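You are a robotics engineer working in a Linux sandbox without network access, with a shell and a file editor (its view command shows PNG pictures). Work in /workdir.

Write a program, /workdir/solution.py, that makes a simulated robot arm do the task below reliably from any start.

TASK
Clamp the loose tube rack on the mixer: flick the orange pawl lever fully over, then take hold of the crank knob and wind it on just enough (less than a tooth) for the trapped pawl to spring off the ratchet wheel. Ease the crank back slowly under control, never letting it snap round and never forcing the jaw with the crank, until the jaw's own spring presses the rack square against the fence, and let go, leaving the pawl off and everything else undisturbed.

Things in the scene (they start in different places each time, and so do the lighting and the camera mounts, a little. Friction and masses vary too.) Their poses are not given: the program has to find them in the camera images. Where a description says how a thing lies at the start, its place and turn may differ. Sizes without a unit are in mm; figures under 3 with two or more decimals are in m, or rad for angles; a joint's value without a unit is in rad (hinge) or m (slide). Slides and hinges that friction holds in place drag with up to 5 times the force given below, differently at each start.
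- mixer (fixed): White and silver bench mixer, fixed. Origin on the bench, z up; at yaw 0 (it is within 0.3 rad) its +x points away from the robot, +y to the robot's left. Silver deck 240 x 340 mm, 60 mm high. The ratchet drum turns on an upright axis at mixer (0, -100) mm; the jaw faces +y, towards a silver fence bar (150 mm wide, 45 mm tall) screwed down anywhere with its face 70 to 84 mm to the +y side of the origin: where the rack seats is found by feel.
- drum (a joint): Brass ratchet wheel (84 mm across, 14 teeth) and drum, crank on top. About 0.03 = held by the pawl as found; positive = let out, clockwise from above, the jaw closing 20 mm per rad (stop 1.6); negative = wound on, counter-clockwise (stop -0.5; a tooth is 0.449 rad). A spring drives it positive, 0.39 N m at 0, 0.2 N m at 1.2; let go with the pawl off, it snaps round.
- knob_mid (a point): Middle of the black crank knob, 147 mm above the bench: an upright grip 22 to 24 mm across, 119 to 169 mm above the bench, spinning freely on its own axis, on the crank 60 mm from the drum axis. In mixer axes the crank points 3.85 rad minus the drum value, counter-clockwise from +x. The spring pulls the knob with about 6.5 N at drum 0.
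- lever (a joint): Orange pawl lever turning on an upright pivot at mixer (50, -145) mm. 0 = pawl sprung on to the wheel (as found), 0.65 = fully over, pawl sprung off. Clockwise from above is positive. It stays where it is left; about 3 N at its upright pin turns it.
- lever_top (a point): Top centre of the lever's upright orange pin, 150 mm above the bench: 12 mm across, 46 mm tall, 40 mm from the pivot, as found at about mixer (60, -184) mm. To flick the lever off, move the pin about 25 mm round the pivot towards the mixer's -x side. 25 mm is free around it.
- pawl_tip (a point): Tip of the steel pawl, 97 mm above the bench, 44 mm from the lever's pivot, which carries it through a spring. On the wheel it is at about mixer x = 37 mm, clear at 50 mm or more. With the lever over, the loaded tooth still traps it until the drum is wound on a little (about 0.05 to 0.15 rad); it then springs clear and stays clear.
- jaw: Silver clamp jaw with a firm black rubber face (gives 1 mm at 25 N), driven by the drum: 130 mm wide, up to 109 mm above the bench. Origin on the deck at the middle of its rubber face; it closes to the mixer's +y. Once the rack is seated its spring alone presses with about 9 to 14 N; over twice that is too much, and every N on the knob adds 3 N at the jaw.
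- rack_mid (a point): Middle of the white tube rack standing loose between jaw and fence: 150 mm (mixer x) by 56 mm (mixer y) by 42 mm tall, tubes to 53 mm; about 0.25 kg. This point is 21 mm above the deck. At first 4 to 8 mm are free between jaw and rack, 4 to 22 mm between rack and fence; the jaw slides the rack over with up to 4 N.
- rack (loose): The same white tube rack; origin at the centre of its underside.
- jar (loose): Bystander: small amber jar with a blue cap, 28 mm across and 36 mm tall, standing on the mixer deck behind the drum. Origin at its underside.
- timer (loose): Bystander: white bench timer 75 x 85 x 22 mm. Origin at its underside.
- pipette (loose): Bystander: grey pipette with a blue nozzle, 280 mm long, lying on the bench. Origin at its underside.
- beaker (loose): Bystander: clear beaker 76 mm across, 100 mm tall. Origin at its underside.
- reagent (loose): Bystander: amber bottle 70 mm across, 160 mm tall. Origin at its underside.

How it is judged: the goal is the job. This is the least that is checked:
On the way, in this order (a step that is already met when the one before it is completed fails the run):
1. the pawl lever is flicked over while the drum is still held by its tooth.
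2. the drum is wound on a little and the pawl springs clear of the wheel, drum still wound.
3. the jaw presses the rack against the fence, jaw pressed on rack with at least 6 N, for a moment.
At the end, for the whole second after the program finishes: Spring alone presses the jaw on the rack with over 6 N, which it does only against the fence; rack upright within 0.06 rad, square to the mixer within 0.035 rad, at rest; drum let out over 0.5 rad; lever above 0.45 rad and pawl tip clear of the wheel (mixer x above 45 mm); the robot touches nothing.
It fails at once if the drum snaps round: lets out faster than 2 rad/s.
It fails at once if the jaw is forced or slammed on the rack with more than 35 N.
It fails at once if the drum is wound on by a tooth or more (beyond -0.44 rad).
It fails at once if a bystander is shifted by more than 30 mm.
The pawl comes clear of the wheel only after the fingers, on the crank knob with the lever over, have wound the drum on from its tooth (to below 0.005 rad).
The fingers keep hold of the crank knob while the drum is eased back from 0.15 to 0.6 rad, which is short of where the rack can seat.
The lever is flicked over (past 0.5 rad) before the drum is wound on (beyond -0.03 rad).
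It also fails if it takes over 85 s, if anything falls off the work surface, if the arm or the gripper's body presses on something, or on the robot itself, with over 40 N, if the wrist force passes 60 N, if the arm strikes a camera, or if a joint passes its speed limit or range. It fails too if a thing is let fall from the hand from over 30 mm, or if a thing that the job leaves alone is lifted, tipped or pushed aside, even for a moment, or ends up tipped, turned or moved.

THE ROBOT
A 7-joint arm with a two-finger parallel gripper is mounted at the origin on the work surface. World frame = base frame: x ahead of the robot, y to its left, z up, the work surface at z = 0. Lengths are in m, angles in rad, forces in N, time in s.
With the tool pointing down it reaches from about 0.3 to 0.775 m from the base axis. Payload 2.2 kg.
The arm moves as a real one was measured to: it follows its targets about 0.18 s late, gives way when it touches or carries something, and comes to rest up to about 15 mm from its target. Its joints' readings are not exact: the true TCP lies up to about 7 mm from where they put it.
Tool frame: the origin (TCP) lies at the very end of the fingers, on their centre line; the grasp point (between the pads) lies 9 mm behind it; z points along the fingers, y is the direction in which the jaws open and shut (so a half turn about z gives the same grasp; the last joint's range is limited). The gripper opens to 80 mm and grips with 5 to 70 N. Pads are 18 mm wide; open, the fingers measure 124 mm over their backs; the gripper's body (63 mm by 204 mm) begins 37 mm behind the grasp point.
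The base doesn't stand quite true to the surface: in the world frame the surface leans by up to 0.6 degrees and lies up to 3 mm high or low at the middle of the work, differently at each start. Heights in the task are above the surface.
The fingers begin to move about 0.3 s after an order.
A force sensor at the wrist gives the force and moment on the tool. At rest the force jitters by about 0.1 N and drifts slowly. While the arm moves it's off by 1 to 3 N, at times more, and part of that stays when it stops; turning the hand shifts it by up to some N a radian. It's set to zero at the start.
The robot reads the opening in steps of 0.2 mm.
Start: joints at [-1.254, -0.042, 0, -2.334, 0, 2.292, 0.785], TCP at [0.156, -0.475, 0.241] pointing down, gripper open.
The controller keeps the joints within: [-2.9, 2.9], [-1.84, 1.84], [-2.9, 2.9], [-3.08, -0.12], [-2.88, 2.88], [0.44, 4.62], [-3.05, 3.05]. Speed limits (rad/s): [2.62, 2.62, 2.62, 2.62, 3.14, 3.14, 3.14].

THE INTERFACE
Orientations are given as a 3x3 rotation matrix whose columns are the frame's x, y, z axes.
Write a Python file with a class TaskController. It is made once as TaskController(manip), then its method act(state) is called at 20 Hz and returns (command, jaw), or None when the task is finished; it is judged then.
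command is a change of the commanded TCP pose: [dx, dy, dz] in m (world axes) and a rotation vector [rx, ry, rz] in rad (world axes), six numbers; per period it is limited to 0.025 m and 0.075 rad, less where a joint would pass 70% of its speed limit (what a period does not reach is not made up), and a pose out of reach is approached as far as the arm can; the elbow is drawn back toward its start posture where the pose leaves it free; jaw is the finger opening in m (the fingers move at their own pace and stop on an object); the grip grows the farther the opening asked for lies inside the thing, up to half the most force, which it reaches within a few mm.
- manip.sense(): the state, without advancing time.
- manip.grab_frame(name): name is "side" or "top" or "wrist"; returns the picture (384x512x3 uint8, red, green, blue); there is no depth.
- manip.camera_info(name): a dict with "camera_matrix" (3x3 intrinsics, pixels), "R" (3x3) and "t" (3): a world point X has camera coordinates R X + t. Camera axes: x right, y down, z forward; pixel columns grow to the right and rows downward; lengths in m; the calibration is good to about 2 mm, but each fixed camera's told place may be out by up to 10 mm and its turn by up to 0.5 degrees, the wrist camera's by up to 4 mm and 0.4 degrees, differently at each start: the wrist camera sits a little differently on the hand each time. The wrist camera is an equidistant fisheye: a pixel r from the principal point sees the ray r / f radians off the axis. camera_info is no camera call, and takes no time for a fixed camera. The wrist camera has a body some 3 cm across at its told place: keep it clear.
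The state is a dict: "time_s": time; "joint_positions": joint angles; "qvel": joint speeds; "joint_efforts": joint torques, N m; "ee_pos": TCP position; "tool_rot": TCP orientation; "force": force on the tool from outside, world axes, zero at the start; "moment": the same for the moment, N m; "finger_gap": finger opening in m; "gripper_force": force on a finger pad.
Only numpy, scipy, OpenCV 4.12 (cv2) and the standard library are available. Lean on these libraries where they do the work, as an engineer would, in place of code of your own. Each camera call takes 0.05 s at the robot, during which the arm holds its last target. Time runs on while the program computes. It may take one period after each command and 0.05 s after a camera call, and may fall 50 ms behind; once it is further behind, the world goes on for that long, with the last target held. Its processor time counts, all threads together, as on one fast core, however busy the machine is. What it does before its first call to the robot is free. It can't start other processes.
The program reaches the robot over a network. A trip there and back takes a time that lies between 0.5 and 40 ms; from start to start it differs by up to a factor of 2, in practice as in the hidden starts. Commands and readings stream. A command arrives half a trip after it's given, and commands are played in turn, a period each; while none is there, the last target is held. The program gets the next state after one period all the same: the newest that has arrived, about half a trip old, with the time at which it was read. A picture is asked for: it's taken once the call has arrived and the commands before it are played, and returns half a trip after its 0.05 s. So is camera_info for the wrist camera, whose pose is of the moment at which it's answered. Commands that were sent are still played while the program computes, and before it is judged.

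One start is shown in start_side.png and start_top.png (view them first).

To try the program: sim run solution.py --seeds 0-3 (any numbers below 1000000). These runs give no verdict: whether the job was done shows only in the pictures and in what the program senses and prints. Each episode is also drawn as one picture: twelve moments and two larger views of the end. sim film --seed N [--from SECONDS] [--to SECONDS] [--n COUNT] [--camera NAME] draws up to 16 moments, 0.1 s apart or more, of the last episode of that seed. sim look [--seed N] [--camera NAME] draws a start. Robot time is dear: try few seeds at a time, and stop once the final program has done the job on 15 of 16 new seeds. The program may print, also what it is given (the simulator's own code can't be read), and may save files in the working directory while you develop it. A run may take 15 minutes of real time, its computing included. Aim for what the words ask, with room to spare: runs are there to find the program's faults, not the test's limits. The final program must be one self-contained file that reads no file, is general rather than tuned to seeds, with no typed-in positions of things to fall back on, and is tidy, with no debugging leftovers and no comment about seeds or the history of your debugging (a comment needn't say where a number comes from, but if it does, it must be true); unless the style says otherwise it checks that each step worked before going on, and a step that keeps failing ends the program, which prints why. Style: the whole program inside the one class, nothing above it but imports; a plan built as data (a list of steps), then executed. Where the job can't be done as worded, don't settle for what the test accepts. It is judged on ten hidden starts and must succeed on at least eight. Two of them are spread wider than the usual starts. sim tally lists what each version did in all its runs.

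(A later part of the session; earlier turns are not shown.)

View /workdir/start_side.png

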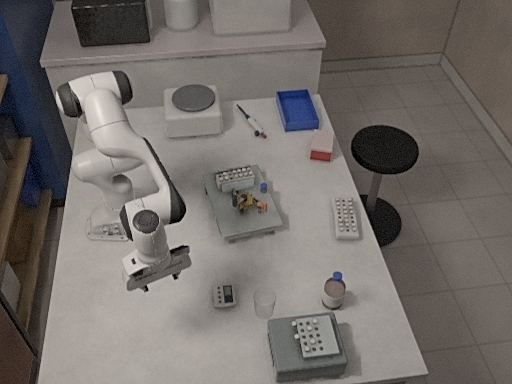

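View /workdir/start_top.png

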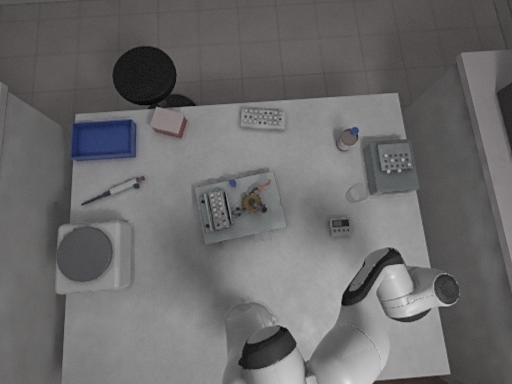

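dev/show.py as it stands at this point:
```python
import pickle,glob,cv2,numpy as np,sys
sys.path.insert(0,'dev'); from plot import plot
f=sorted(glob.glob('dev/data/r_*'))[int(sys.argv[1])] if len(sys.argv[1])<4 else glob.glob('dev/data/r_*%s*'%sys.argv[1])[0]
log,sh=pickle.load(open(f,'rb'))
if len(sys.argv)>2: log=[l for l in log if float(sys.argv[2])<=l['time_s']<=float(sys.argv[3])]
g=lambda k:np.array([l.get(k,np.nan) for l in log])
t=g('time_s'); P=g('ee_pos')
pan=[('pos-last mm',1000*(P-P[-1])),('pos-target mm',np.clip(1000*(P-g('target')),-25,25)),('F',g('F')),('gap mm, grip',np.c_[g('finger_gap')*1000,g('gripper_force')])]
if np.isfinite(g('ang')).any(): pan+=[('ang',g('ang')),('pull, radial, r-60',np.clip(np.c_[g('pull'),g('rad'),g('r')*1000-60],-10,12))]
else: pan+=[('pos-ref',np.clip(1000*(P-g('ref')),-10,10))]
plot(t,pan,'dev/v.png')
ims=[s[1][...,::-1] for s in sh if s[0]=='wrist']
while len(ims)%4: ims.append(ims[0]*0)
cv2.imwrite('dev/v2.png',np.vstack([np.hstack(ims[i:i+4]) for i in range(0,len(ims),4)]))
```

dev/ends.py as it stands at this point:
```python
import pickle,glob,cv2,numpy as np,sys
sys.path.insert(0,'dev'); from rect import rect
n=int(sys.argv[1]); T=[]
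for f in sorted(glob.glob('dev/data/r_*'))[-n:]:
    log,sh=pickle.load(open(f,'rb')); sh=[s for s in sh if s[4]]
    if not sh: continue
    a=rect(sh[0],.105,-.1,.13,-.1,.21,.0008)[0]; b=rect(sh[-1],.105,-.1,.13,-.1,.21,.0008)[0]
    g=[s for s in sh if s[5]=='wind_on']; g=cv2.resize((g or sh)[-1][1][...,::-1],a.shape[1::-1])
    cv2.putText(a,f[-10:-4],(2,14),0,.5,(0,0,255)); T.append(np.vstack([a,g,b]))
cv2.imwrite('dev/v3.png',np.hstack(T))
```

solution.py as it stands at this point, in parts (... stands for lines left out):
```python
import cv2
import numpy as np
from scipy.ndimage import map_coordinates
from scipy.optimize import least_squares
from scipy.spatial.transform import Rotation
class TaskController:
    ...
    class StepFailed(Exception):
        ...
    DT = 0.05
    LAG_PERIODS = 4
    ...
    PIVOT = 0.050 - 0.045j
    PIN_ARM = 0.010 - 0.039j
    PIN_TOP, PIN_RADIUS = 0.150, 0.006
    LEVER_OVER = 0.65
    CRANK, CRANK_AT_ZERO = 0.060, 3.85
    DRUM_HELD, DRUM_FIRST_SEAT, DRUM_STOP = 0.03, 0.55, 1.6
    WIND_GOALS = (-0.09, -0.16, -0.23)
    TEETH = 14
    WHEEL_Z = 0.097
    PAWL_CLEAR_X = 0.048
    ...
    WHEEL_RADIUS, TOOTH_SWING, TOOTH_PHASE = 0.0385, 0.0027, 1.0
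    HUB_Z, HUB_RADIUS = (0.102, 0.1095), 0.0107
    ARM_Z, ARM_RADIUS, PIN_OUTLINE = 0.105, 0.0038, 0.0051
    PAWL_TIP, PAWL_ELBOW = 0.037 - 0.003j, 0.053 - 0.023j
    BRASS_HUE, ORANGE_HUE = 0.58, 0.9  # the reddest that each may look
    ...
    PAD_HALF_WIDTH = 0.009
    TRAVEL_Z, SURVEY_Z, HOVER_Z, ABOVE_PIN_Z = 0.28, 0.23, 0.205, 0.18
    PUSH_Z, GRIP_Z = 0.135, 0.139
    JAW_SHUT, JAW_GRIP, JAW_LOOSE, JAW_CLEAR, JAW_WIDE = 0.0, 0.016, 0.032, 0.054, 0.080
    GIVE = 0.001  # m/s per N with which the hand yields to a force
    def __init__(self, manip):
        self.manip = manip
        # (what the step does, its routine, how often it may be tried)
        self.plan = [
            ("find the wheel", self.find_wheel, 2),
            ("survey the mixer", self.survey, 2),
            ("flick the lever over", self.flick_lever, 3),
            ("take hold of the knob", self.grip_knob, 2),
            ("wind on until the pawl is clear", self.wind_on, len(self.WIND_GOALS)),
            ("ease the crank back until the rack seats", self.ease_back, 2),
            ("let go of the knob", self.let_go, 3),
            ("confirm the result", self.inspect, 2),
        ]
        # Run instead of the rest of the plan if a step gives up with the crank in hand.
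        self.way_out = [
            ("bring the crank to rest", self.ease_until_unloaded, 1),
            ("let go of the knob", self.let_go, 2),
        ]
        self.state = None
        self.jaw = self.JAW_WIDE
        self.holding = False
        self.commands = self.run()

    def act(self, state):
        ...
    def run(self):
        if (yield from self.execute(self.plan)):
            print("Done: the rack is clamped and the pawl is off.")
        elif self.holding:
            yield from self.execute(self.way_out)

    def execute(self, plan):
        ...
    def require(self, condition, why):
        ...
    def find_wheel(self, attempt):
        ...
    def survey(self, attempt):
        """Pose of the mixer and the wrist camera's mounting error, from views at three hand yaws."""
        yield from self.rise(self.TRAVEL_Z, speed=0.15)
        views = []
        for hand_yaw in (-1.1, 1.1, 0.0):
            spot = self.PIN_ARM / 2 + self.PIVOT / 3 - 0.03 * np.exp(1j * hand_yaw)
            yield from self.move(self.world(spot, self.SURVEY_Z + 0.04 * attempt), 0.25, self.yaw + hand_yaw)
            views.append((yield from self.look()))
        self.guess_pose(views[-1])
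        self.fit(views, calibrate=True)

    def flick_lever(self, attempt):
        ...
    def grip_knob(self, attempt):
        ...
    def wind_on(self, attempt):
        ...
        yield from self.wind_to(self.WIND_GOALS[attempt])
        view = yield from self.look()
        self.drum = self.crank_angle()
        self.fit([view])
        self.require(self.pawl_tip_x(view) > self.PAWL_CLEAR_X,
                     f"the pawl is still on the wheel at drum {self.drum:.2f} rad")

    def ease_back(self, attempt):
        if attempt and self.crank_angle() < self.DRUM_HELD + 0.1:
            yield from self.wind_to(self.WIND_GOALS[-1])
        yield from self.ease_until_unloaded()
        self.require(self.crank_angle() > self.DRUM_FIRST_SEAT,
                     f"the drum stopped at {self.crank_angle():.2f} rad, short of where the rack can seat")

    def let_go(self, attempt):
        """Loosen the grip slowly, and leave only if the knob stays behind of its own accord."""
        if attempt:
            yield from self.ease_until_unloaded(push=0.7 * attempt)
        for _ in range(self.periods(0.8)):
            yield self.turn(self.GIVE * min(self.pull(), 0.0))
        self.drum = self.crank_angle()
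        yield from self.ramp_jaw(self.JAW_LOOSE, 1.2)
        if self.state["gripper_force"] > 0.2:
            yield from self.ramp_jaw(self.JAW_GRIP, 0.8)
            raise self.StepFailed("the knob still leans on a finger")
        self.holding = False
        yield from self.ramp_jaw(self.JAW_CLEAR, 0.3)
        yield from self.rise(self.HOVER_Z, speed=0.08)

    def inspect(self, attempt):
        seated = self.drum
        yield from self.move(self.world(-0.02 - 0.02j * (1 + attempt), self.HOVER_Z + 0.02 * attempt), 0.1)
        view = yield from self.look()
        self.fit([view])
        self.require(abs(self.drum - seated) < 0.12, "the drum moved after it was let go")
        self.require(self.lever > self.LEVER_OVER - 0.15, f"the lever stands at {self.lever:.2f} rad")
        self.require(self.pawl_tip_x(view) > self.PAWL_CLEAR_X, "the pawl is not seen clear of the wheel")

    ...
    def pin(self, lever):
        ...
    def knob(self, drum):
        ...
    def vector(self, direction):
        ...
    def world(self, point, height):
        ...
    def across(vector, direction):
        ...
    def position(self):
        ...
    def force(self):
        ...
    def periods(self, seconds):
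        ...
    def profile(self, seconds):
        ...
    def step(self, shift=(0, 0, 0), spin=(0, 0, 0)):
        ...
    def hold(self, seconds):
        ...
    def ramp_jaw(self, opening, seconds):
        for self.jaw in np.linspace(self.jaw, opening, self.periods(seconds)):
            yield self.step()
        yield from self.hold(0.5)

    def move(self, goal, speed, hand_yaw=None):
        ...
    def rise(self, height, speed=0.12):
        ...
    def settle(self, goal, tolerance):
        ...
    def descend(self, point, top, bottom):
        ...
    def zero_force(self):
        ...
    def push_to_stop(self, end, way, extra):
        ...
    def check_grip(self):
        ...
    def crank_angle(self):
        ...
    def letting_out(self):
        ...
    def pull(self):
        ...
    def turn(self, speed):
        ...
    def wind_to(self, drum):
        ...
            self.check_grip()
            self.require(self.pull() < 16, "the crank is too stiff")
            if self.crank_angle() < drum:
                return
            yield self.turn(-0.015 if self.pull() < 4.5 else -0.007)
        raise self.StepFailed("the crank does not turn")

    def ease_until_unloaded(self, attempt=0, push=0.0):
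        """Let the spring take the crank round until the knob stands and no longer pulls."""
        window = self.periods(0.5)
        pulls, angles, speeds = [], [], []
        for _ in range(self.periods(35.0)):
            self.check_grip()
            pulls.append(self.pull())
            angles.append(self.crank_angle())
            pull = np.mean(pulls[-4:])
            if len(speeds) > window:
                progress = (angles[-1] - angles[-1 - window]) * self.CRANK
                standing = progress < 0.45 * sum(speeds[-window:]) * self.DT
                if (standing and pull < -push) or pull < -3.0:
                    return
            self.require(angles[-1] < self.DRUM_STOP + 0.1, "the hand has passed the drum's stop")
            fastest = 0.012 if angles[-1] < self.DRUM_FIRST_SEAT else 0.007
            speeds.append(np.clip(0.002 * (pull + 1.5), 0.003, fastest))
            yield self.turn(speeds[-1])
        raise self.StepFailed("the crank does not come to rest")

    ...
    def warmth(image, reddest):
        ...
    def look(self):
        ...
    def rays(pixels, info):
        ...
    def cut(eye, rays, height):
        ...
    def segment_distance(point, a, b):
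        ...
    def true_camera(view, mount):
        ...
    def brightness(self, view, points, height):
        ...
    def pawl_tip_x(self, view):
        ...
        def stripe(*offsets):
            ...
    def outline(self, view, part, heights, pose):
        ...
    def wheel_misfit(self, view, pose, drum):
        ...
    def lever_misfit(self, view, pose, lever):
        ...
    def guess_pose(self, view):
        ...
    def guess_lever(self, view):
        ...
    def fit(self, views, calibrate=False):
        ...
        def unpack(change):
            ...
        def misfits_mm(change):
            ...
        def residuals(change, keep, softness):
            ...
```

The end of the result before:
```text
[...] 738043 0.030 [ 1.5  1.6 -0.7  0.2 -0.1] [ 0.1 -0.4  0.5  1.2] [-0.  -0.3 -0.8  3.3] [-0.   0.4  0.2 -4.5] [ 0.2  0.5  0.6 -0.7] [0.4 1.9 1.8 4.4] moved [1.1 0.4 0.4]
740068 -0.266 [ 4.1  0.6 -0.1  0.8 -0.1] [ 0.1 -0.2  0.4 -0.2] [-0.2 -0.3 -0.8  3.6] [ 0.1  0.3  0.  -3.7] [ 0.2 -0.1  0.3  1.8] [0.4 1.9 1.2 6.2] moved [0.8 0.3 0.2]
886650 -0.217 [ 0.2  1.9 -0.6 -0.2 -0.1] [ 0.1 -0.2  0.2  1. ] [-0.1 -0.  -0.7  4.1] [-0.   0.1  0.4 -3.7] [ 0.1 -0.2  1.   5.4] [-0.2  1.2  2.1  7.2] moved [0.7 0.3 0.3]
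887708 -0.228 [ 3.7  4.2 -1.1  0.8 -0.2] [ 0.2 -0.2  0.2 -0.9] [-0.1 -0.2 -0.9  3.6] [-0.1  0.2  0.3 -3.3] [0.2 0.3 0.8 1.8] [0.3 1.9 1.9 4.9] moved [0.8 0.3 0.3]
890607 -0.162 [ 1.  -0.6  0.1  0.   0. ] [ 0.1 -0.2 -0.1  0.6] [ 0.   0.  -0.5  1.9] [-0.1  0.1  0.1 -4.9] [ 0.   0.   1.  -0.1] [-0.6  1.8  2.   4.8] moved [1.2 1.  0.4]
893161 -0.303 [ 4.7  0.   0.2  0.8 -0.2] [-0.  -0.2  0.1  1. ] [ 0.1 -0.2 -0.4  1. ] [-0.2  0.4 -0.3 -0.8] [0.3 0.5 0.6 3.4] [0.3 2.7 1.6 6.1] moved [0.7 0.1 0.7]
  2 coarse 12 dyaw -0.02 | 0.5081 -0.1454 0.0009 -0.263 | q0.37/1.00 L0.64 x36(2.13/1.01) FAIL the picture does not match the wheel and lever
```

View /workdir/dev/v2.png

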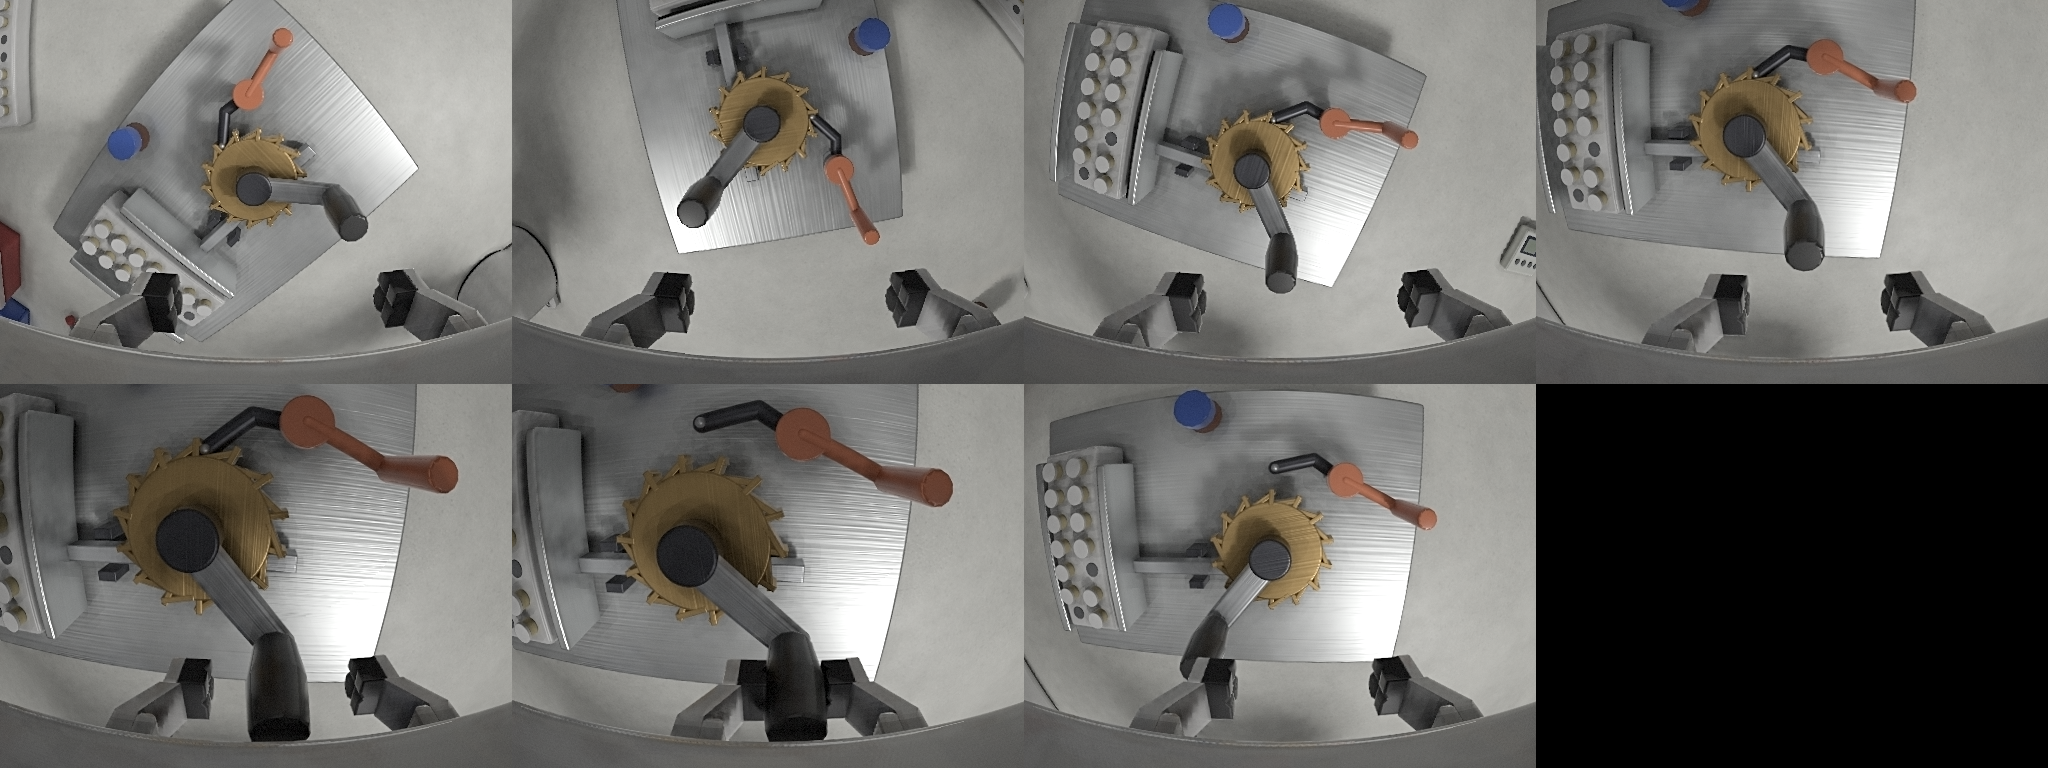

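```bash
cd /workdir; python3 - <<'E'
s=open('solution.py').read()
s=s.replace('''        yield from self.ease_until_unloaded()
''','''        yield from self.ease_until_unloaded(attempt)
''').replace("self.ease_until_unloaded(push=0.7 * attempt)","self.ease_until_unloaded(attempt)")
s=s.replace('''    def ease_until_unloaded(self, attempt=0, push=0.0):
        """Let the spring take the crank round until the knob stands and no longer pulls."""
''','''    def ease_until_unloaded(self, attempt):
        """Let the spring take the crank round until the knob stands and no longer pulls.

        Later tries ask for a slight push instead, in case the force sensor has drifted.
        """
''').replace("pull < -push)","pull < -0.7 * attempt)")
s=s.replace('''print("Done: the rack is clamped and the pawl is off.")''','''print(f"Done: rack seated at drum {self.drum:.2f} rad, lever at {self.lever:.2f} rad, pawl clear.")''')
open('solution.py','w').write(s)
E
cat > dev/faultA.txt <<'E'

_L=TaskController
class TaskController(_L):
    WIND_GOALS=(0.02,-0.09,-0.16)
    n=0; k=0
    def push_to_stop(s,end,way,extra):
        s.n+=1
        yield from super().push_to_stop(end-way*0.018*(s.n==1),way,extra)
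    def ease_until_unloaded(s,a):
        s.k+=1
        for c in super().ease_until_unloaded(a):
            if s.k==1 and s.crank_angle()>0.6: return
            yield c
E
cat > dev/faultB.txt <<'E'

_L=TaskController
class TaskController(_L):
    def pawl_tip_x(s,v): raise s.StepFailed('injected')
    def warmth(s,im,h): return super().warmth(im,h)*(len(s.shots)>1)
E
cat solution.py dev/wrap.txt dev/faultA.txt > dev/fa.py; cat solution.py dev/wrap.txt dev/faultB.txt > dev/fb.py; sim run dev/fa.py --seeds 11; python3 dev/show.py -1 8 80; sim run dev/fb.py --seeds 20; python3 dev/ends.py 2
```

View /workdir/dev/v.png

```text
seed 11: ran (66.09 s, 0.07 s of it while the program computed)
  peaks (forces smoothed over 0.04 s; joint_speed as a share of its limit): {'wrist_N': 18.12, 'joint_speed': 0.44}
  printed:
    0.0 find_wheel 0
    0.1 survey 0
       t 8.0 fit xy 0.4836 0.0015 z -0.0023 yaw -0.303 lever -0.005 drum 0.032  [ 4.7  0.   0.2  0.8 -0.2] [0.57 0.98]
    8.0 flick_lever 0
       t 18.7 fit xy 0.4839 0.0021 z -0.0017 yaw -0.299 lever 0.406 drum 0.036   [0.56 0.98]
    Try 1 of 3 to flick the lever over: the lever stands at 0.41 rad.
    18.7 flick_lever 1
       t 30.9 fit xy 0.4839 0.0020 z -0.0015 yaw -0.300 lever 0.641 drum 0.039   [0.55 0.99]
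    30.9 grip_knob 0
       t 35.4 fit xy 0.4839 0.0042 z -0.0006 yaw -0.297 lever 0.646 drum 0.040   [0.56 1.  ]
    37.8 wind_on 0
       t 40.0 fit xy 0.4840 0.0040 z -0.0005 yaw -0.298 lever 0.645 drum 0.018 hand 0.008  [0.57 1.  ]
       pawl x 37.0
    Try 1 of 3 to wind on until the pawl is clear: the pawl is still on the wheel at drum 0.02 rad.
    40.0 wind_on 1
       t 42.1 fit xy 0.4842 0.0040 z -0.0007 yaw -0.297 lever 0.645 drum -0.104 hand -0.116  [0.57 1.  ]
       pawl x 55.3
    42.1 ease_back 0
    47.4 let_go 0
    Try 1 of 3 to let go of the knob: the knob still leans on a finger.
    51.2 let_go 1
    63.6 inspect 0
       t 64.7 fit xy 0.4836 0.0028 z -0.0015 yaw -0.303 lever 0.637 drum 1.386   [0.57 0.99]
       pawl x 56.1
    Done: rack seated at drum 1.39 rad, lever at 0.64 rad, pawl clear.
       flick_lever maxF 18.1
       grip_knob maxF 1.8
       wind_on maxF 7.5 ang -0.117..0.041 maxrate 0.02 pull -0.2..7.3 gap 21.5..21.5
       ease_back maxF 9.4 ang -0.117..0.595 maxrate 0.21 pull 4.6..7.4 gap 21.5..21.5
       let_go maxF 6.6 ang 0.600..1.385 maxrate 0.13 pull -1.0..5.5 gap 21.5..32.0
    /workdir/dev/data/r_1799220003817.pkl
seed 11 drawn, picture: /workdir/pics/film_15_11.png
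1 run
seed 20: ran (46.9 s)
  peaks (forces smoothed over 0.04 s; joint_speed as a share of its limit): {'wrist_N': 9.25, 'joint_speed': 0.44}
  printed:
    0.0 find_wheel 0
    Try 1 of 2 to find the wheel: no brass in the top picture.
    0.1 find_wheel 1
    0.2 survey 0
       t 7.6 fit xy 0.4815 -0.1651 z 0.0042 yaw -0.003 lever -0.006 drum 0.032  [ 1.4  1.6 -0.4  0.4 -0.1] [0.55 0.98]
    7.6 flick_lever 0
       t 18.6 fit xy 0.4819 -0.1651 z 0.0047 yaw -0.001 lever 0.633 drum 0.035   [0.56 0.94]
    18.6 grip_knob 0
       t 23.0 fit xy 0.4826 -0.1636 z 0.0061 yaw 0.003 lever 0.643 drum 0.041   [0.56 1.  ]
    27.0 wind_on 0
       t 30.4 fit xy 0.4828 -0.1638 z 0.0062 yaw 0.001 lever 0.641 drum -0.108 hand -0.121  [0.57 1.  ]
    Try 1 of 3 to wind on until the pawl is clear: injected.
    30.4 wind_on 1
       t 31.5 fit xy 0.4828 -0.1638 z 0.0061 yaw 0.003 lever 0.644 drum -0.172 hand -0.185  [0.58 1.  ]
    Try 2 of 3 to wind on until the pawl is clear: injected.
    31.5 wind_on 2
       t 32.7 fit xy 0.4829 -0.1638 z 0.0059 yaw 0.002 lever 0.644 drum -0.252 hand -0.262  [0.55 0.98]
    Try 3 of 3 to wind on until the pawl is clear: injected.
    Giving up: could not wind on until the pawl is clear.
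       flick_lever maxF 9.7
       grip_knob maxF 1.5
       wind_on maxF 8.0 ang -0.262..0.822 maxrate 0.22 pull -0.7..7.9 gap 21.5..32.0
    /workdir/dev/data/r_1799220045923.pkl
seed 20 drawn, picture: /workdir/pics/film_16_20.png
1 run
```

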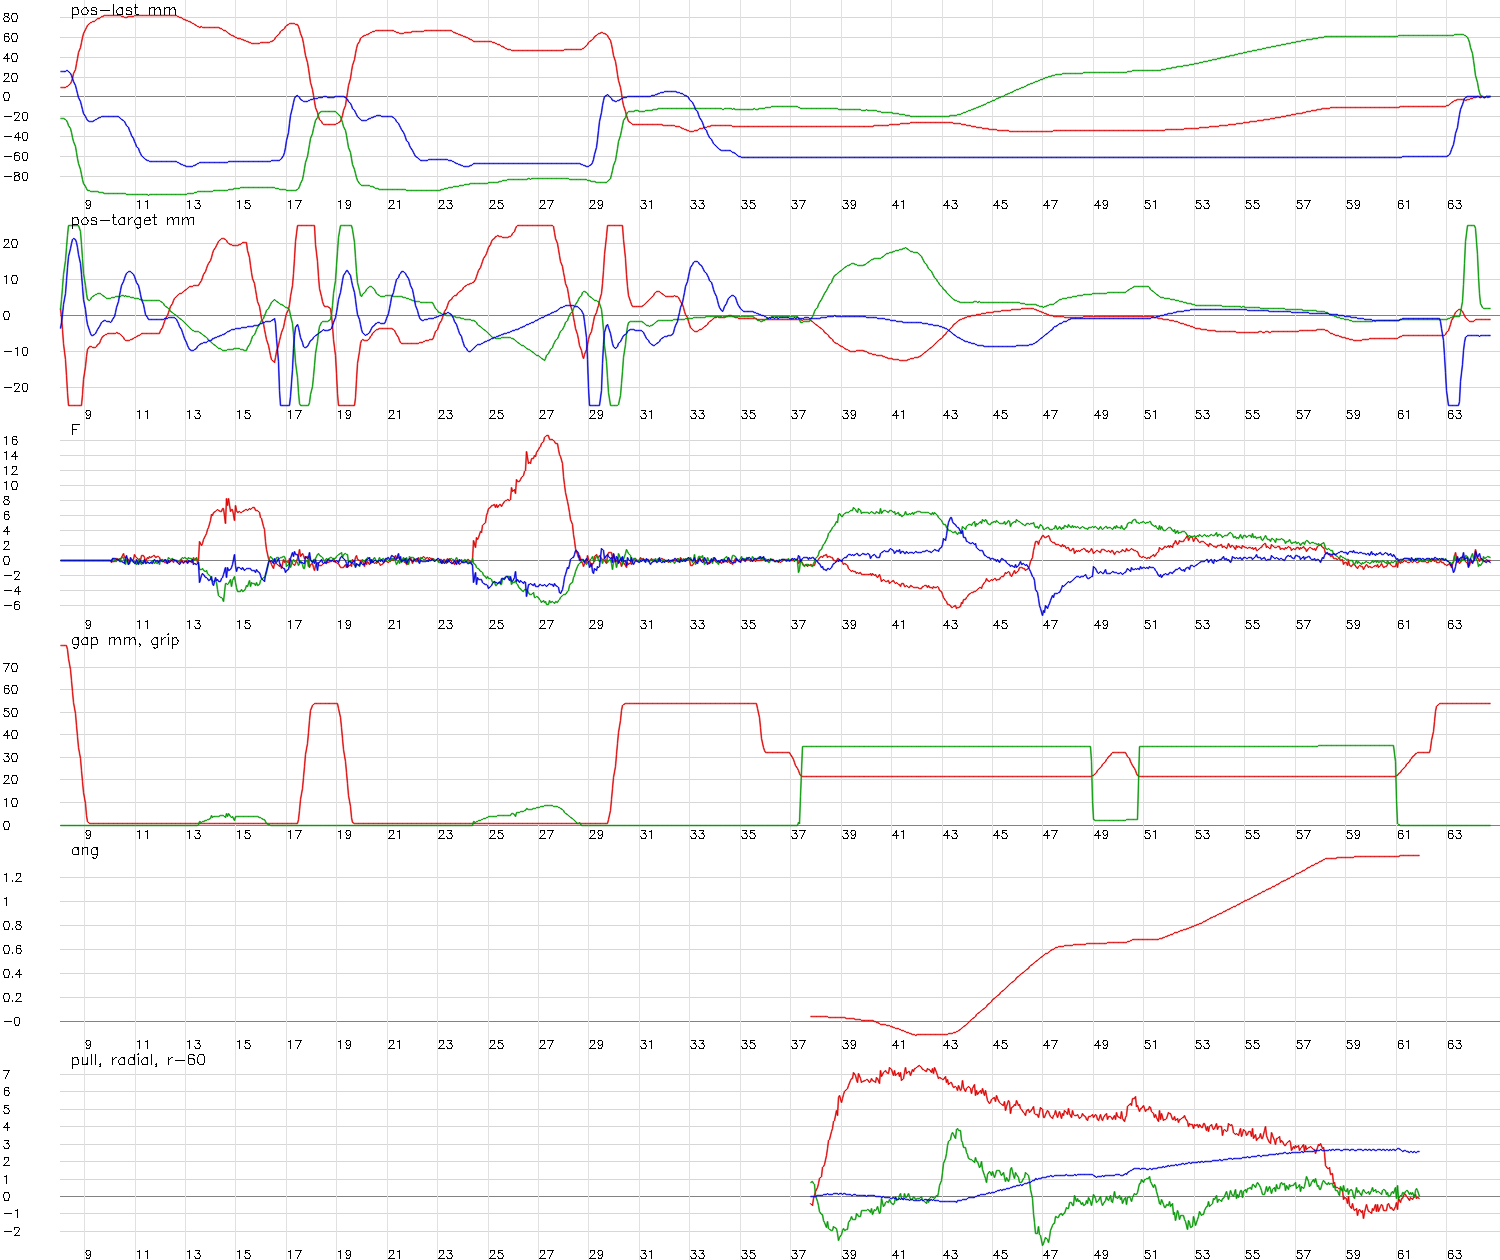

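```bash
cd /workdir; python3 - <<'E'
s=open('solution.py').read()
s=s.replace('''        for self.jaw in np.linspace(self.jaw, opening, self.periods(seconds)):
            yield self.step()
''','''        for jaw in np.linspace(self.jaw, opening, self.periods(seconds)):
            self.jaw = jaw
            yield self.step()
''')
s=s.replace('''        self.state = None
        self.jaw = self.JAW_WIDE
        self.holding = False
''','''        self.state = self.target = self.target_rot = None
        self.jaw = self.JAW_WIDE
        self.force_zero = np.zeros(3)
        # What the cameras have found: the mixer's pose, its two joints, the wrist camera's mounting error.
        self.axis = self.bench_z = self.yaw = self.lever = self.drum = self.mount = None
        # Whether the knob is in hand, and the centre of the circle that the hand then runs on.
        self.holding, self.centre = False, None
''')
s=s.replace('''        views = []
        for hand_yaw in (-1.1, 1.1, 0.0):
            spot = self.PIN_ARM / 2 + self.PIVOT / 3 - 0.03 * np.exp(1j * hand_yaw)
''','''        middle, views = 0.35 * self.pin(0.0), []
        for hand_yaw in (-1.1, 1.1, 0.0):
            spot = middle - 0.03 * np.exp(1j * hand_yaw)
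''')
s=s.replace('''    def ease_back(self, attempt):
''','''    def ease_back(self, attempt):
        """Ease back to the seat; if the drum came to rest on its tooth instead, wind on again first."""
''').replace('''    def inspect(self, attempt):
''','''    def inspect(self, attempt):
        """From above: the drum has stayed where it was let go, the lever is over, the pawl is clear."""
''')
open('solution.py','w').write(s)
E
sed -n 1,200p solution.py; awk 'length>118' solution.py; sim run solution.py --seeds 100-107
```

```text
import cv2
import numpy as np
from scipy.ndimage import map_coordinates
from scipy.optimize import least_squares
from scipy.spatial.transform import Rotation


class TaskController:
    """Clamps the tube rack: lever over, crank wound on, crank eased back, let go.

    Every step is a generator of commands that ends with a check of its own work.
    Horizontal points and directions are complex numbers x + iy. Points of the mixer
    are in mixer axes, measured from the drum axis; heights are above the bench.
    The hand keeps the mixer's yaw whenever it touches something, because turning it
    shifts the force sensor's zero.
    """

    class StepFailed(Exception):
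        """A step's own check did not pass."""

    DT = 0.05
    LAG_PERIODS = 4

    # The mechanism.
    PIVOT = 0.050 - 0.045j
    PIN_ARM = 0.010 - 0.039j
    PIN_TOP, PIN_RADIUS = 0.150, 0.006
    LEVER_OVER = 0.65
    CRANK, CRANK_AT_ZERO = 0.060, 3.85
    DRUM_HELD, DRUM_FIRST_SEAT, DRUM_STOP = 0.03, 0.55, 1.6
    WIND_GOALS = (-0.09, -0.16, -0.23)
    TEETH = 14
    WHEEL_Z = 0.097
    PAWL_CLEAR_X = 0.048

    # Outlines as they show in the wrist camera (the pawl as it lies on the wheel).
    WHEEL_RADIUS, TOOTH_SWING, TOOTH_PHASE = 0.0385, 0.0027, 1.0
    HUB_Z, HUB_RADIUS = (0.102, 0.1095), 0.0107
    ARM_Z, ARM_RADIUS, PIN_OUTLINE = 0.105, 0.0038, 0.0051
    PAWL_TIP, PAWL_ELBOW = 0.037 - 0.003j, 0.053 - 0.023j
    BRASS_HUE, ORANGE_HUE = 0.58, 0.9  # the reddest that each may look

    # The hand.
    PAD_HALF_WIDTH = 0.009
    TRAVEL_Z, SURVEY_Z, HOVER_Z, ABOVE_PIN_Z = 0.28, 0.23, 0.205, 0.18
    PUSH_Z, GRIP_Z = 0.135, 0.139
    JAW_SHUT, JAW_GRIP, JAW_LOOSE, JAW_CLEAR, JAW_WIDE = 0.0, 0.016, 0.032, 0.054, 0.080
    GIVE = 0.001  # m/s per N with which the hand yields to a force

    def __init__(self, manip):
        self.manip = manip
        # (what the step does, its routine, how often it may be tried)
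        self.plan = [
            ("find the wheel", self.find_wheel, 2),
            ("survey the mixer", self.survey, 2),
            ("flick the lever over", self.flick_lever, 3),
            ("take hold of the knob", self.grip_knob, 2),
            ("wind on until the pawl is clear", self.wind_on, len(self.WIND_GOALS)),
            ("ease the crank back until the rack seats", self.ease_back, 2),
            ("let go of the knob", self.let_go, 3),
            ("confirm the result", self.inspect, 2),
        ]
        # Run instead of the rest of the plan if a step gives up with the crank in hand.
        self.way_out = [
            ("bring the crank to rest", self.ease_until_unloaded, 1),
            ("let go of the knob", self.let_go, 2),
        ]
        self.state = self.target = self.target_rot = None
        self.jaw = self.JAW_WIDE
        self.force_zero = np.zeros(3)
        # What the cameras have found: the mixer's pose, its two joints, the wrist camera's mounting error.
        self.axis = self.bench_z = self.yaw = self.lever = self.drum = self.mount = None
        # Whether the knob is in hand, and the centre of the circle that the hand then runs on.
        self.holding, self.centre = False, None
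        self.commands = self.run()

    def act(self, state):
        if self.state is None:
            self.target = np.array(state["ee_pos"], float)
            self.target_rot = Rotation.from_matrix(state["tool_rot"])
        self.state = state
        return next(self.commands, None)

    def run(self):
        if (yield from self.execute(self.plan)):
            print(f"Done: rack seated at drum {self.drum:.2f} rad, lever at {self.lever:.2f} rad, pawl clear.")
        elif self.holding:
            yield from self.execute(self.way_out)

    def execute(self, plan):
        for name, routine, tries in plan:
            for attempt in range(tries):
                try:
                    yield from routine(attempt)
                    break
                except self.StepFailed as why:
                    print(f"Try {attempt + 1} of {tries} to {name}: {why}.")
            else:
                print(f"Giving up: could not {name}.")
                return False
        return True

    def require(self, condition, why):
        if not condition:
            raise self.StepFailed(why)

    # ---------------------------------------------------------------- steps

    def find_wheel(self, attempt):
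        """Rough place of the brass wheel, from a fixed camera."""
        camera = ("top", "side")[attempt]
        image, info = self.manip.grab_frame(camera), self.manip.camera_info(camera)
        yield from self.hold(self.DT)
        warmth = self.warmth(image, self.BRASS_HUE)
        rows, cols = np.nonzero(warmth)
        rays = np.c_[cols, rows, np.ones(len(rows))] @ np.linalg.inv(info["camera_matrix"]).T @ info["R"]
        points = self.cut(-info["R"].T @ info["t"], rays, self.WHEEL_Z)
        in_reach = (abs(points) > 0.28) & (abs(points) < 0.8) & (abs(np.angle(points)) < 1.1)
        points, weights = points[in_reach], warmth[rows, cols][in_reach]
        self.require(len(points) > 0, f"no brass in the {camera} picture")
        near = abs(points[::len(points) // 200 + 1, None] - points) < 0.06
        wheel = points[near[(near @ weights).argmax()]]
        self.require(len(wheel) >= 40, f"no brass wheel in the {camera} picture")
        self.axis, self.bench_z, self.yaw = wheel.mean(), 0.0, 0.0

    def survey(self, attempt):
        """Pose of the mixer and the wrist camera's mounting error, from views at three hand yaws."""
        yield from self.rise(self.TRAVEL_Z, speed=0.15)
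        middle, views = 0.35 * self.pin(0.0), []
        for hand_yaw in (-1.1, 1.1, 0.0):
            spot = middle - 0.03 * np.exp(1j * hand_yaw)
            yield from self.move(self.world(spot, self.SURVEY_Z + 0.04 * attempt), 0.25, self.yaw + hand_yaw)
            views.append((yield from self.look()))
        self.guess_pose(views[-1])
        self.fit(views, calibrate=True)

    def flick_lever(self, attempt):
        """Push the pin over with the side of the shut fingers, then look at the lever."""
        self.jaw = self.JAW_SHUT
        way = self.pin(self.LEVER_OVER) - self.pin(0.0)
        way /= abs(way)
        touch = way * (self.PAD_HALF_WIDTH + self.PIN_RADIUS)
        start = self.pin(self.lever) - touch - 0.011 * way
        yield from self.move(self.world(start, self.ABOVE_PIN_Z), 0.12, self.yaw)
        yield from self.descend(start, self.ABOVE_PIN_Z, self.PUSH_Z)
        yield from self.push_to_stop(self.world(self.pin(self.LEVER_OVER) - touch, self.PUSH_Z),
                                     self.vector(way), extra=5.0 + 4.0 * attempt)
        yield from self.rise(self.HOVER_Z)
        self.jaw = self.JAW_CLEAR
        yield from self.move(self.world(self.knob(self.drum), self.HOVER_Z), 0.12)
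        view = yield from self.look()
        self.guess_lever(view)
        self.fit([view])
        self.require(self.lever > self.LEVER_OVER - 0.07, f"the lever stands at {self.lever:.2f} rad")

    def grip_knob(self, attempt):
        """Straddle the knob, correct the aim from a close view, and close the fingers gently."""
        if attempt:
            self.jaw = self.JAW_CLEAR
            yield from self.hold(0.8)
            yield from self.rise(self.HOVER_Z)
            self.fit([(yield from self.look())])
        yield from self.descend(self.knob(self.drum), self.HOVER_Z, self.GRIP_Z)
        self.fit([(yield from self.look())])
        self.jaw = self.JAW_LOOSE
        yield from self.settle(self.world(self.knob(self.drum), self.GRIP_Z), 0.0012)
        yield from self.zero_force()
        yield from self.ramp_jaw(self.JAW_GRIP, 0.7)
        self.check_grip()
        self.centre = self.position - self.vector(self.knob(self.drum))
        self.holding = True

    def wind_on(self, attempt):
        """Wind on a little further with each try, and look whether the pawl has sprung off."""
        yield from self.wind_to(self.WIND_GOALS[attempt])
        view = yield from self.look()
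        self.drum = self.crank_angle()
        self.fit([view])
        self.require(self.pawl_tip_x(view) > self.PAWL_CLEAR_X,
                     f"the pawl is still on the wheel at drum {self.drum:.2f} rad")

    def ease_back(self, attempt):
        """Ease back to the seat; if the drum came to rest on its tooth instead, wind on again first."""
        if attempt and self.crank_angle() < self.DRUM_HELD + 0.1:
            yield from self.wind_to(self.WIND_GOALS[-1])
        yield from self.ease_until_unloaded(attempt)
        self.require(self.crank_angle() > self.DRUM_FIRST_SEAT,
                     f"the drum stopped at {self.crank_angle():.2f} rad, short of where the rack can seat")

    def let_go(self, attempt):
        """Loosen the grip slowly, and leave only if the knob stays behind of its own accord."""
        if attempt:
            yield from self.ease_until_unloaded(attempt)
        for _ in range(self.periods(0.8)):
            yield self.turn(self.GIVE * min(self.pull(), 0.0))
        self.drum = self.crank_angle()
        yield from self.ramp_jaw(self.JAW_LOOSE, 1.2)
        if self.state["gripper_force"] > 0.2:
            yield from self.ramp_jaw(self.JAW_GRIP, 0.8)
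            raise self.StepFailed("the knob still leans on a finger")
seed 100: ran (49.98 s)
  peaks (forces smoothed over 0.04 s; joint_speed as a share of its limit): {'wrist_N': 12.92, 'joint_speed': 0.44}
  printed:
    Done: rack seated at drum 1.15 rad, lever at 0.64 rad, pawl clear.
seed 101: ran (52.06 s)
  peaks (forces smoothed over 0.04 s; joint_speed as a share of its limit): {'wrist_N': 14.87, 'joint_speed': 0.45}
  printed:
    Done: rack seated at drum 1.38 rad, lever at 0.64 rad, pawl clear.
seed 102: ran (48.98 s)
  peaks (forces smoothed over 0.04 s; joint_speed as a share of its limit): {'wrist_N': 9.56, 'joint_speed': 0.45}
  printed:
    Done: rack seated at drum 1.07 rad, lever at 0.63 rad, pawl clear.
seed 103: ran (46.45 s)
  peaks (forces smoothed over 0.04 s; joint_speed as a share of its limit): {'wrist_N': 13.15, 'joint_speed': 0.44}
  printed:
    Done: rack seated at drum 0.82 rad, lever at 0.64 rad, pawl clear.
seed 104: ran (51.83 s, 0.05 s of it while the program computed)
  peaks (forces smoothed over 0.04 s; joint_speed as a share of its limit): {'wrist_N': 15.84, 'joint_speed': 0.44}
  printed:
    Done: rack seated at drum 1.26 rad, lever at 0.65 rad, pawl clear.
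seed 105: ran (47.26 s, 0.05 s of it while the program computed)
  peaks (forces smoothed over 0.04 s; joint_speed as a share of its limit): {'wrist_N': 15.43, 'joint_speed': 0.44}
  printed:
    Done: rack seated at drum 0.90 rad, lever at 0.63 rad, pawl clear.
seed 106: ran (45.63 s, 0.07 s of it while the program computed)
  peaks (forces smoothed over 0.04 s; joint_speed as a share of its limit): {'wrist_N': 10.73, 'joint_speed': 0.44}
  printed:
    Done: rack seated at drum 0.84 rad, lever at 0.64 rad, pawl clear.
seed 107: ran (45.84 s, 0.05 s of it while the program computed)
  peaks (forces smoothed over 0.04 s; joint_speed as a share of its limit): {'wrist_N': 10.1, 'joint_speed': 0.45}
  printed:
    Done: rack seated at drum 0.81 rad, lever at 0.64 rad, pawl clear.
seed 100 drawn, picture: /workdir/pics/film_24_100.png
seed 101 drawn, picture: /workdir/pics/film_24_101.png
seed 102 drawn, picture: /workdir/pics/film_24_102.png
seed 103 drawn, picture: /workdir/pics/film_24_103.png
seed 104 drawn, picture: /workdir/pics/film_24_104.png
seed 105 drawn, picture: /workdir/pics/film_24_105.png
seed 106 drawn, picture: /workdir/pics/film_24_106.png
seed 107 drawn, picture: /workdir/pics/film_24_107.png
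8 run
```

```bash
cd /workdir; sim run solution.py --seeds 108-115 | grep -v drawn; python3 - <<'E'
import cv2,glob,numpy as np
for k,rng in enumerate((range(100,108),range(108,116))):
    T=[]
    for s in rng:
        im=cv2.imread(sorted(glob.glob('pics/film_*_%d.png'%s))[-1])[675:,:600][20:340,30:460]; im=cv2.resize(im,None,fx=1.15,fy=1.15,interpolation=cv2.INTER_CUBIC); cv2.putText(im,str(s),(4,18),0,.6,(0,0,255),2); T.append(im)
    cv2.imwrite('dev/e%d.png'%k,np.vstack([np.hstack(T[:4]),np.hstack(T[4:])]))
E
sim tally
```

View /workdir/dev/e0.png

View /workdir/dev/e1.png

```text
seed 108: ran (46.89 s)
  peaks (forces smoothed over 0.04 s; joint_speed as a share of its limit): {'wrist_N': 15.4, 'joint_speed': 0.44}
  printed:
    Done: rack seated at drum 0.80 rad, lever at 0.63 rad, pawl clear.
seed 109: ran (47.04 s)
  peaks (forces smoothed over 0.04 s; joint_speed as a share of its limit): {'wrist_N': 12.6, 'joint_speed': 0.44}
  printed:
    Done: rack seated at drum 0.89 rad, lever at 0.64 rad, pawl clear.
seed 110: ran (50.01 s)
  peaks (forces smoothed over 0.04 s; joint_speed as a share of its limit): {'wrist_N': 12.96, 'joint_speed': 0.45}
  printed:
    Done: rack seated at drum 1.35 rad, lever at 0.64 rad, pawl clear.
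seed 111: ran (45.61 s)
  peaks (forces smoothed over 0.04 s; joint_speed as a share of its limit): {'wrist_N': 12.51, 'joint_speed': 0.44}
  printed:
    Done: rack seated at drum 0.83 rad, lever at 0.64 rad, pawl clear.
seed 112: ran (47.59 s)
  peaks (forces smoothed over 0.04 s; joint_speed as a share of its limit): {'wrist_N': 12.5, 'joint_speed': 0.45}
  printed:
    Done: rack seated at drum 1.09 rad, lever at 0.63 rad, pawl clear.
seed 113: ran (52.53 s)
  peaks (forces smoothed over 0.04 s; joint_speed as a share of its limit): {'wrist_N': 16.88, 'joint_speed': 0.44}
  printed:
    Done: rack seated at drum 1.44 rad, lever at 0.64 rad, pawl clear.
seed 114: ran (49.55 s)
  peaks (forces smoothed over 0.04 s; joint_speed as a share of its limit): {'wrist_N': 12.28, 'joint_speed': 0.44}
  printed:
    Done: rack seated at drum 1.19 rad, lever at 0.63 rad, pawl clear.
seed 115: ran (47.68 s)
  peaks (forces smoothed over 0.04 s; joint_speed as a share of its limit): {'wrist_N': 15.32, 'joint_speed': 0.45}
  printed:
    Done: rack seated at drum 0.83 rad, lever at 0.63 rad, pawl clear.
8 run
version 1, dev/probe0.py: 4 runs, on seeds 0-3; peak wrist force 0 N, highest fall 0 mm, largest shift of a thing to be left alone 0 mm
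version 2, dev/probe1.py: 2 runs, on seeds 0-1; peak wrist force 2 N, highest fall 0 mm, largest shift of a thing to be left alone 0 mm
version 3, dev/logged.py: 1 runs, on seeds 0; peak wrist force 20 N, highest fall 0 mm, largest shift of a thing to be left alone 0 mm
version 4, dev/logged.py: 3 runs, on seeds 1-3; peak wrist force 14 N, highest fall 0 mm, largest shift of a thing to be left alone 0 mm
version 5, dev/logged.py: 4 runs, on seeds 10-13; peak wrist force 16 N, highest fall 0 mm, largest shift of a thing to be left alone 0 mm
version 6, dev/fa.py: 1 runs, on seeds 11; peak wrist force 18 N, highest fall 0 mm, largest shift of a thing to be left alone 0 mm
version 7, dev/fb.py: 1 runs, on seeds 20; peak wrist force 9 N, highest fall 0 mm, largest shift of a thing to be left alone 0 mm
version 8, solution.py as it stands: 16 runs, on seeds 100-115; peak wrist force 17 N, highest fall 0 mm, largest shift of a thing to be left alone 0 mm
```

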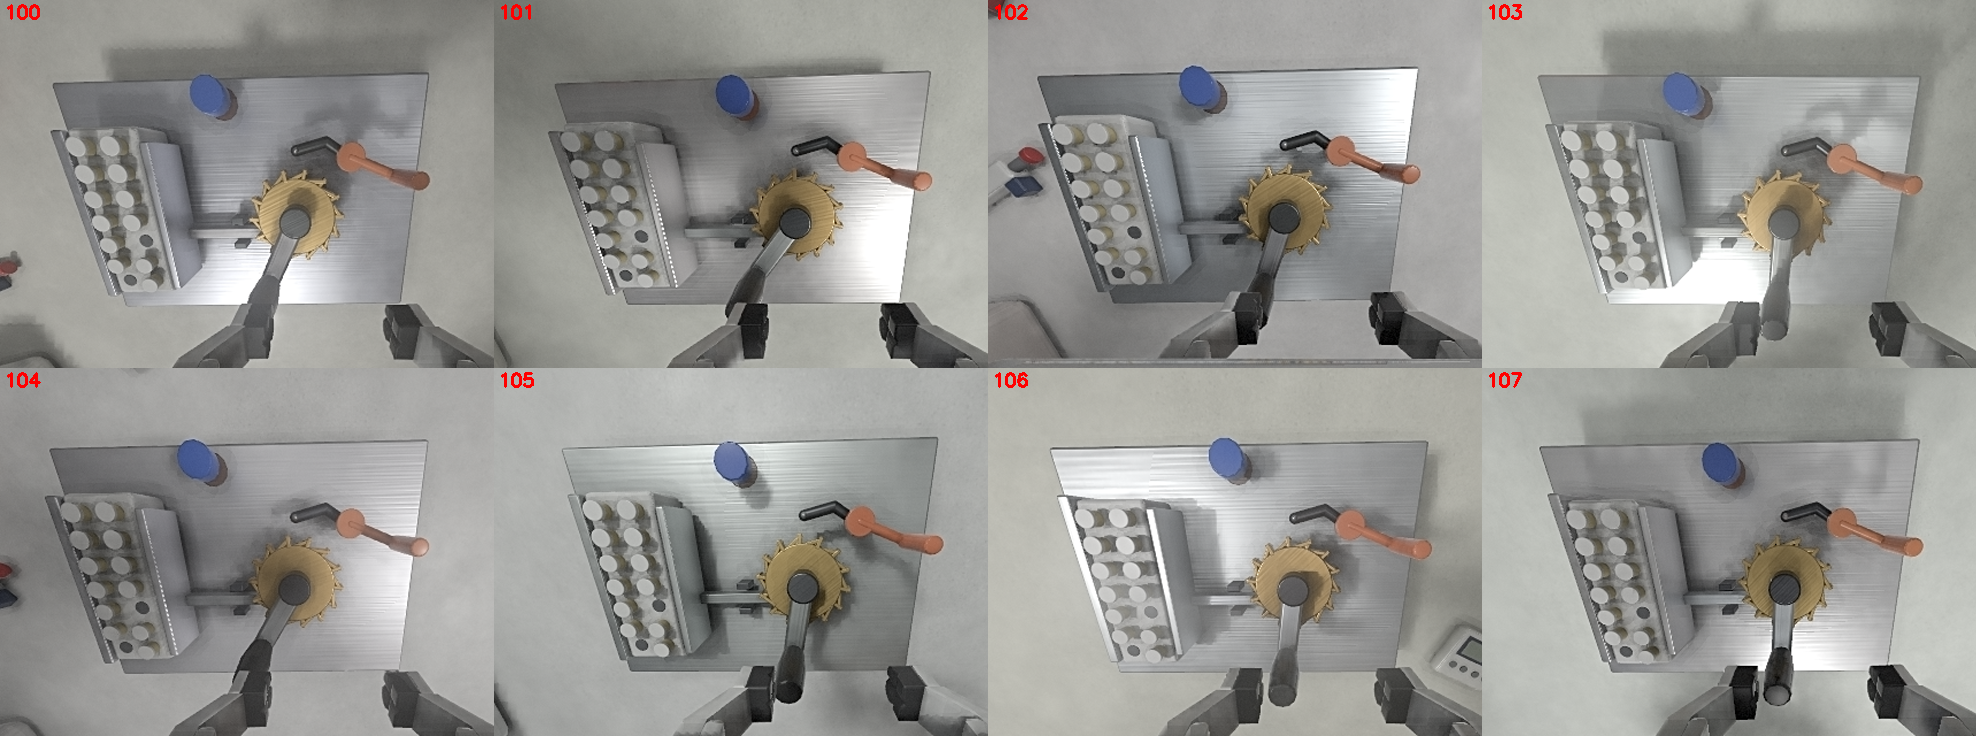

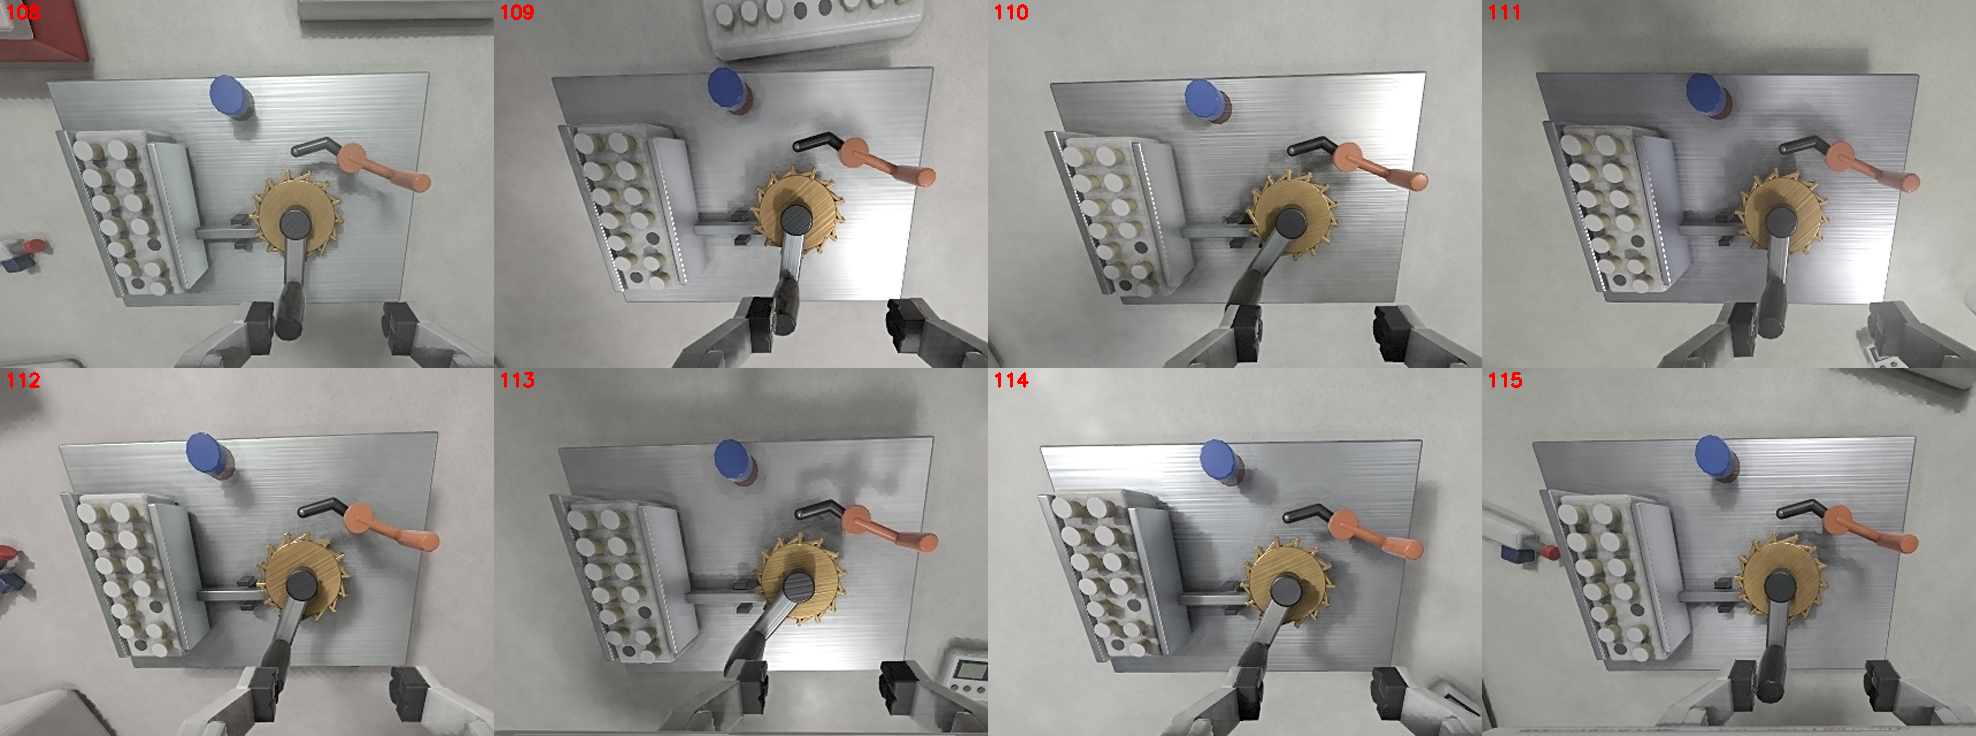

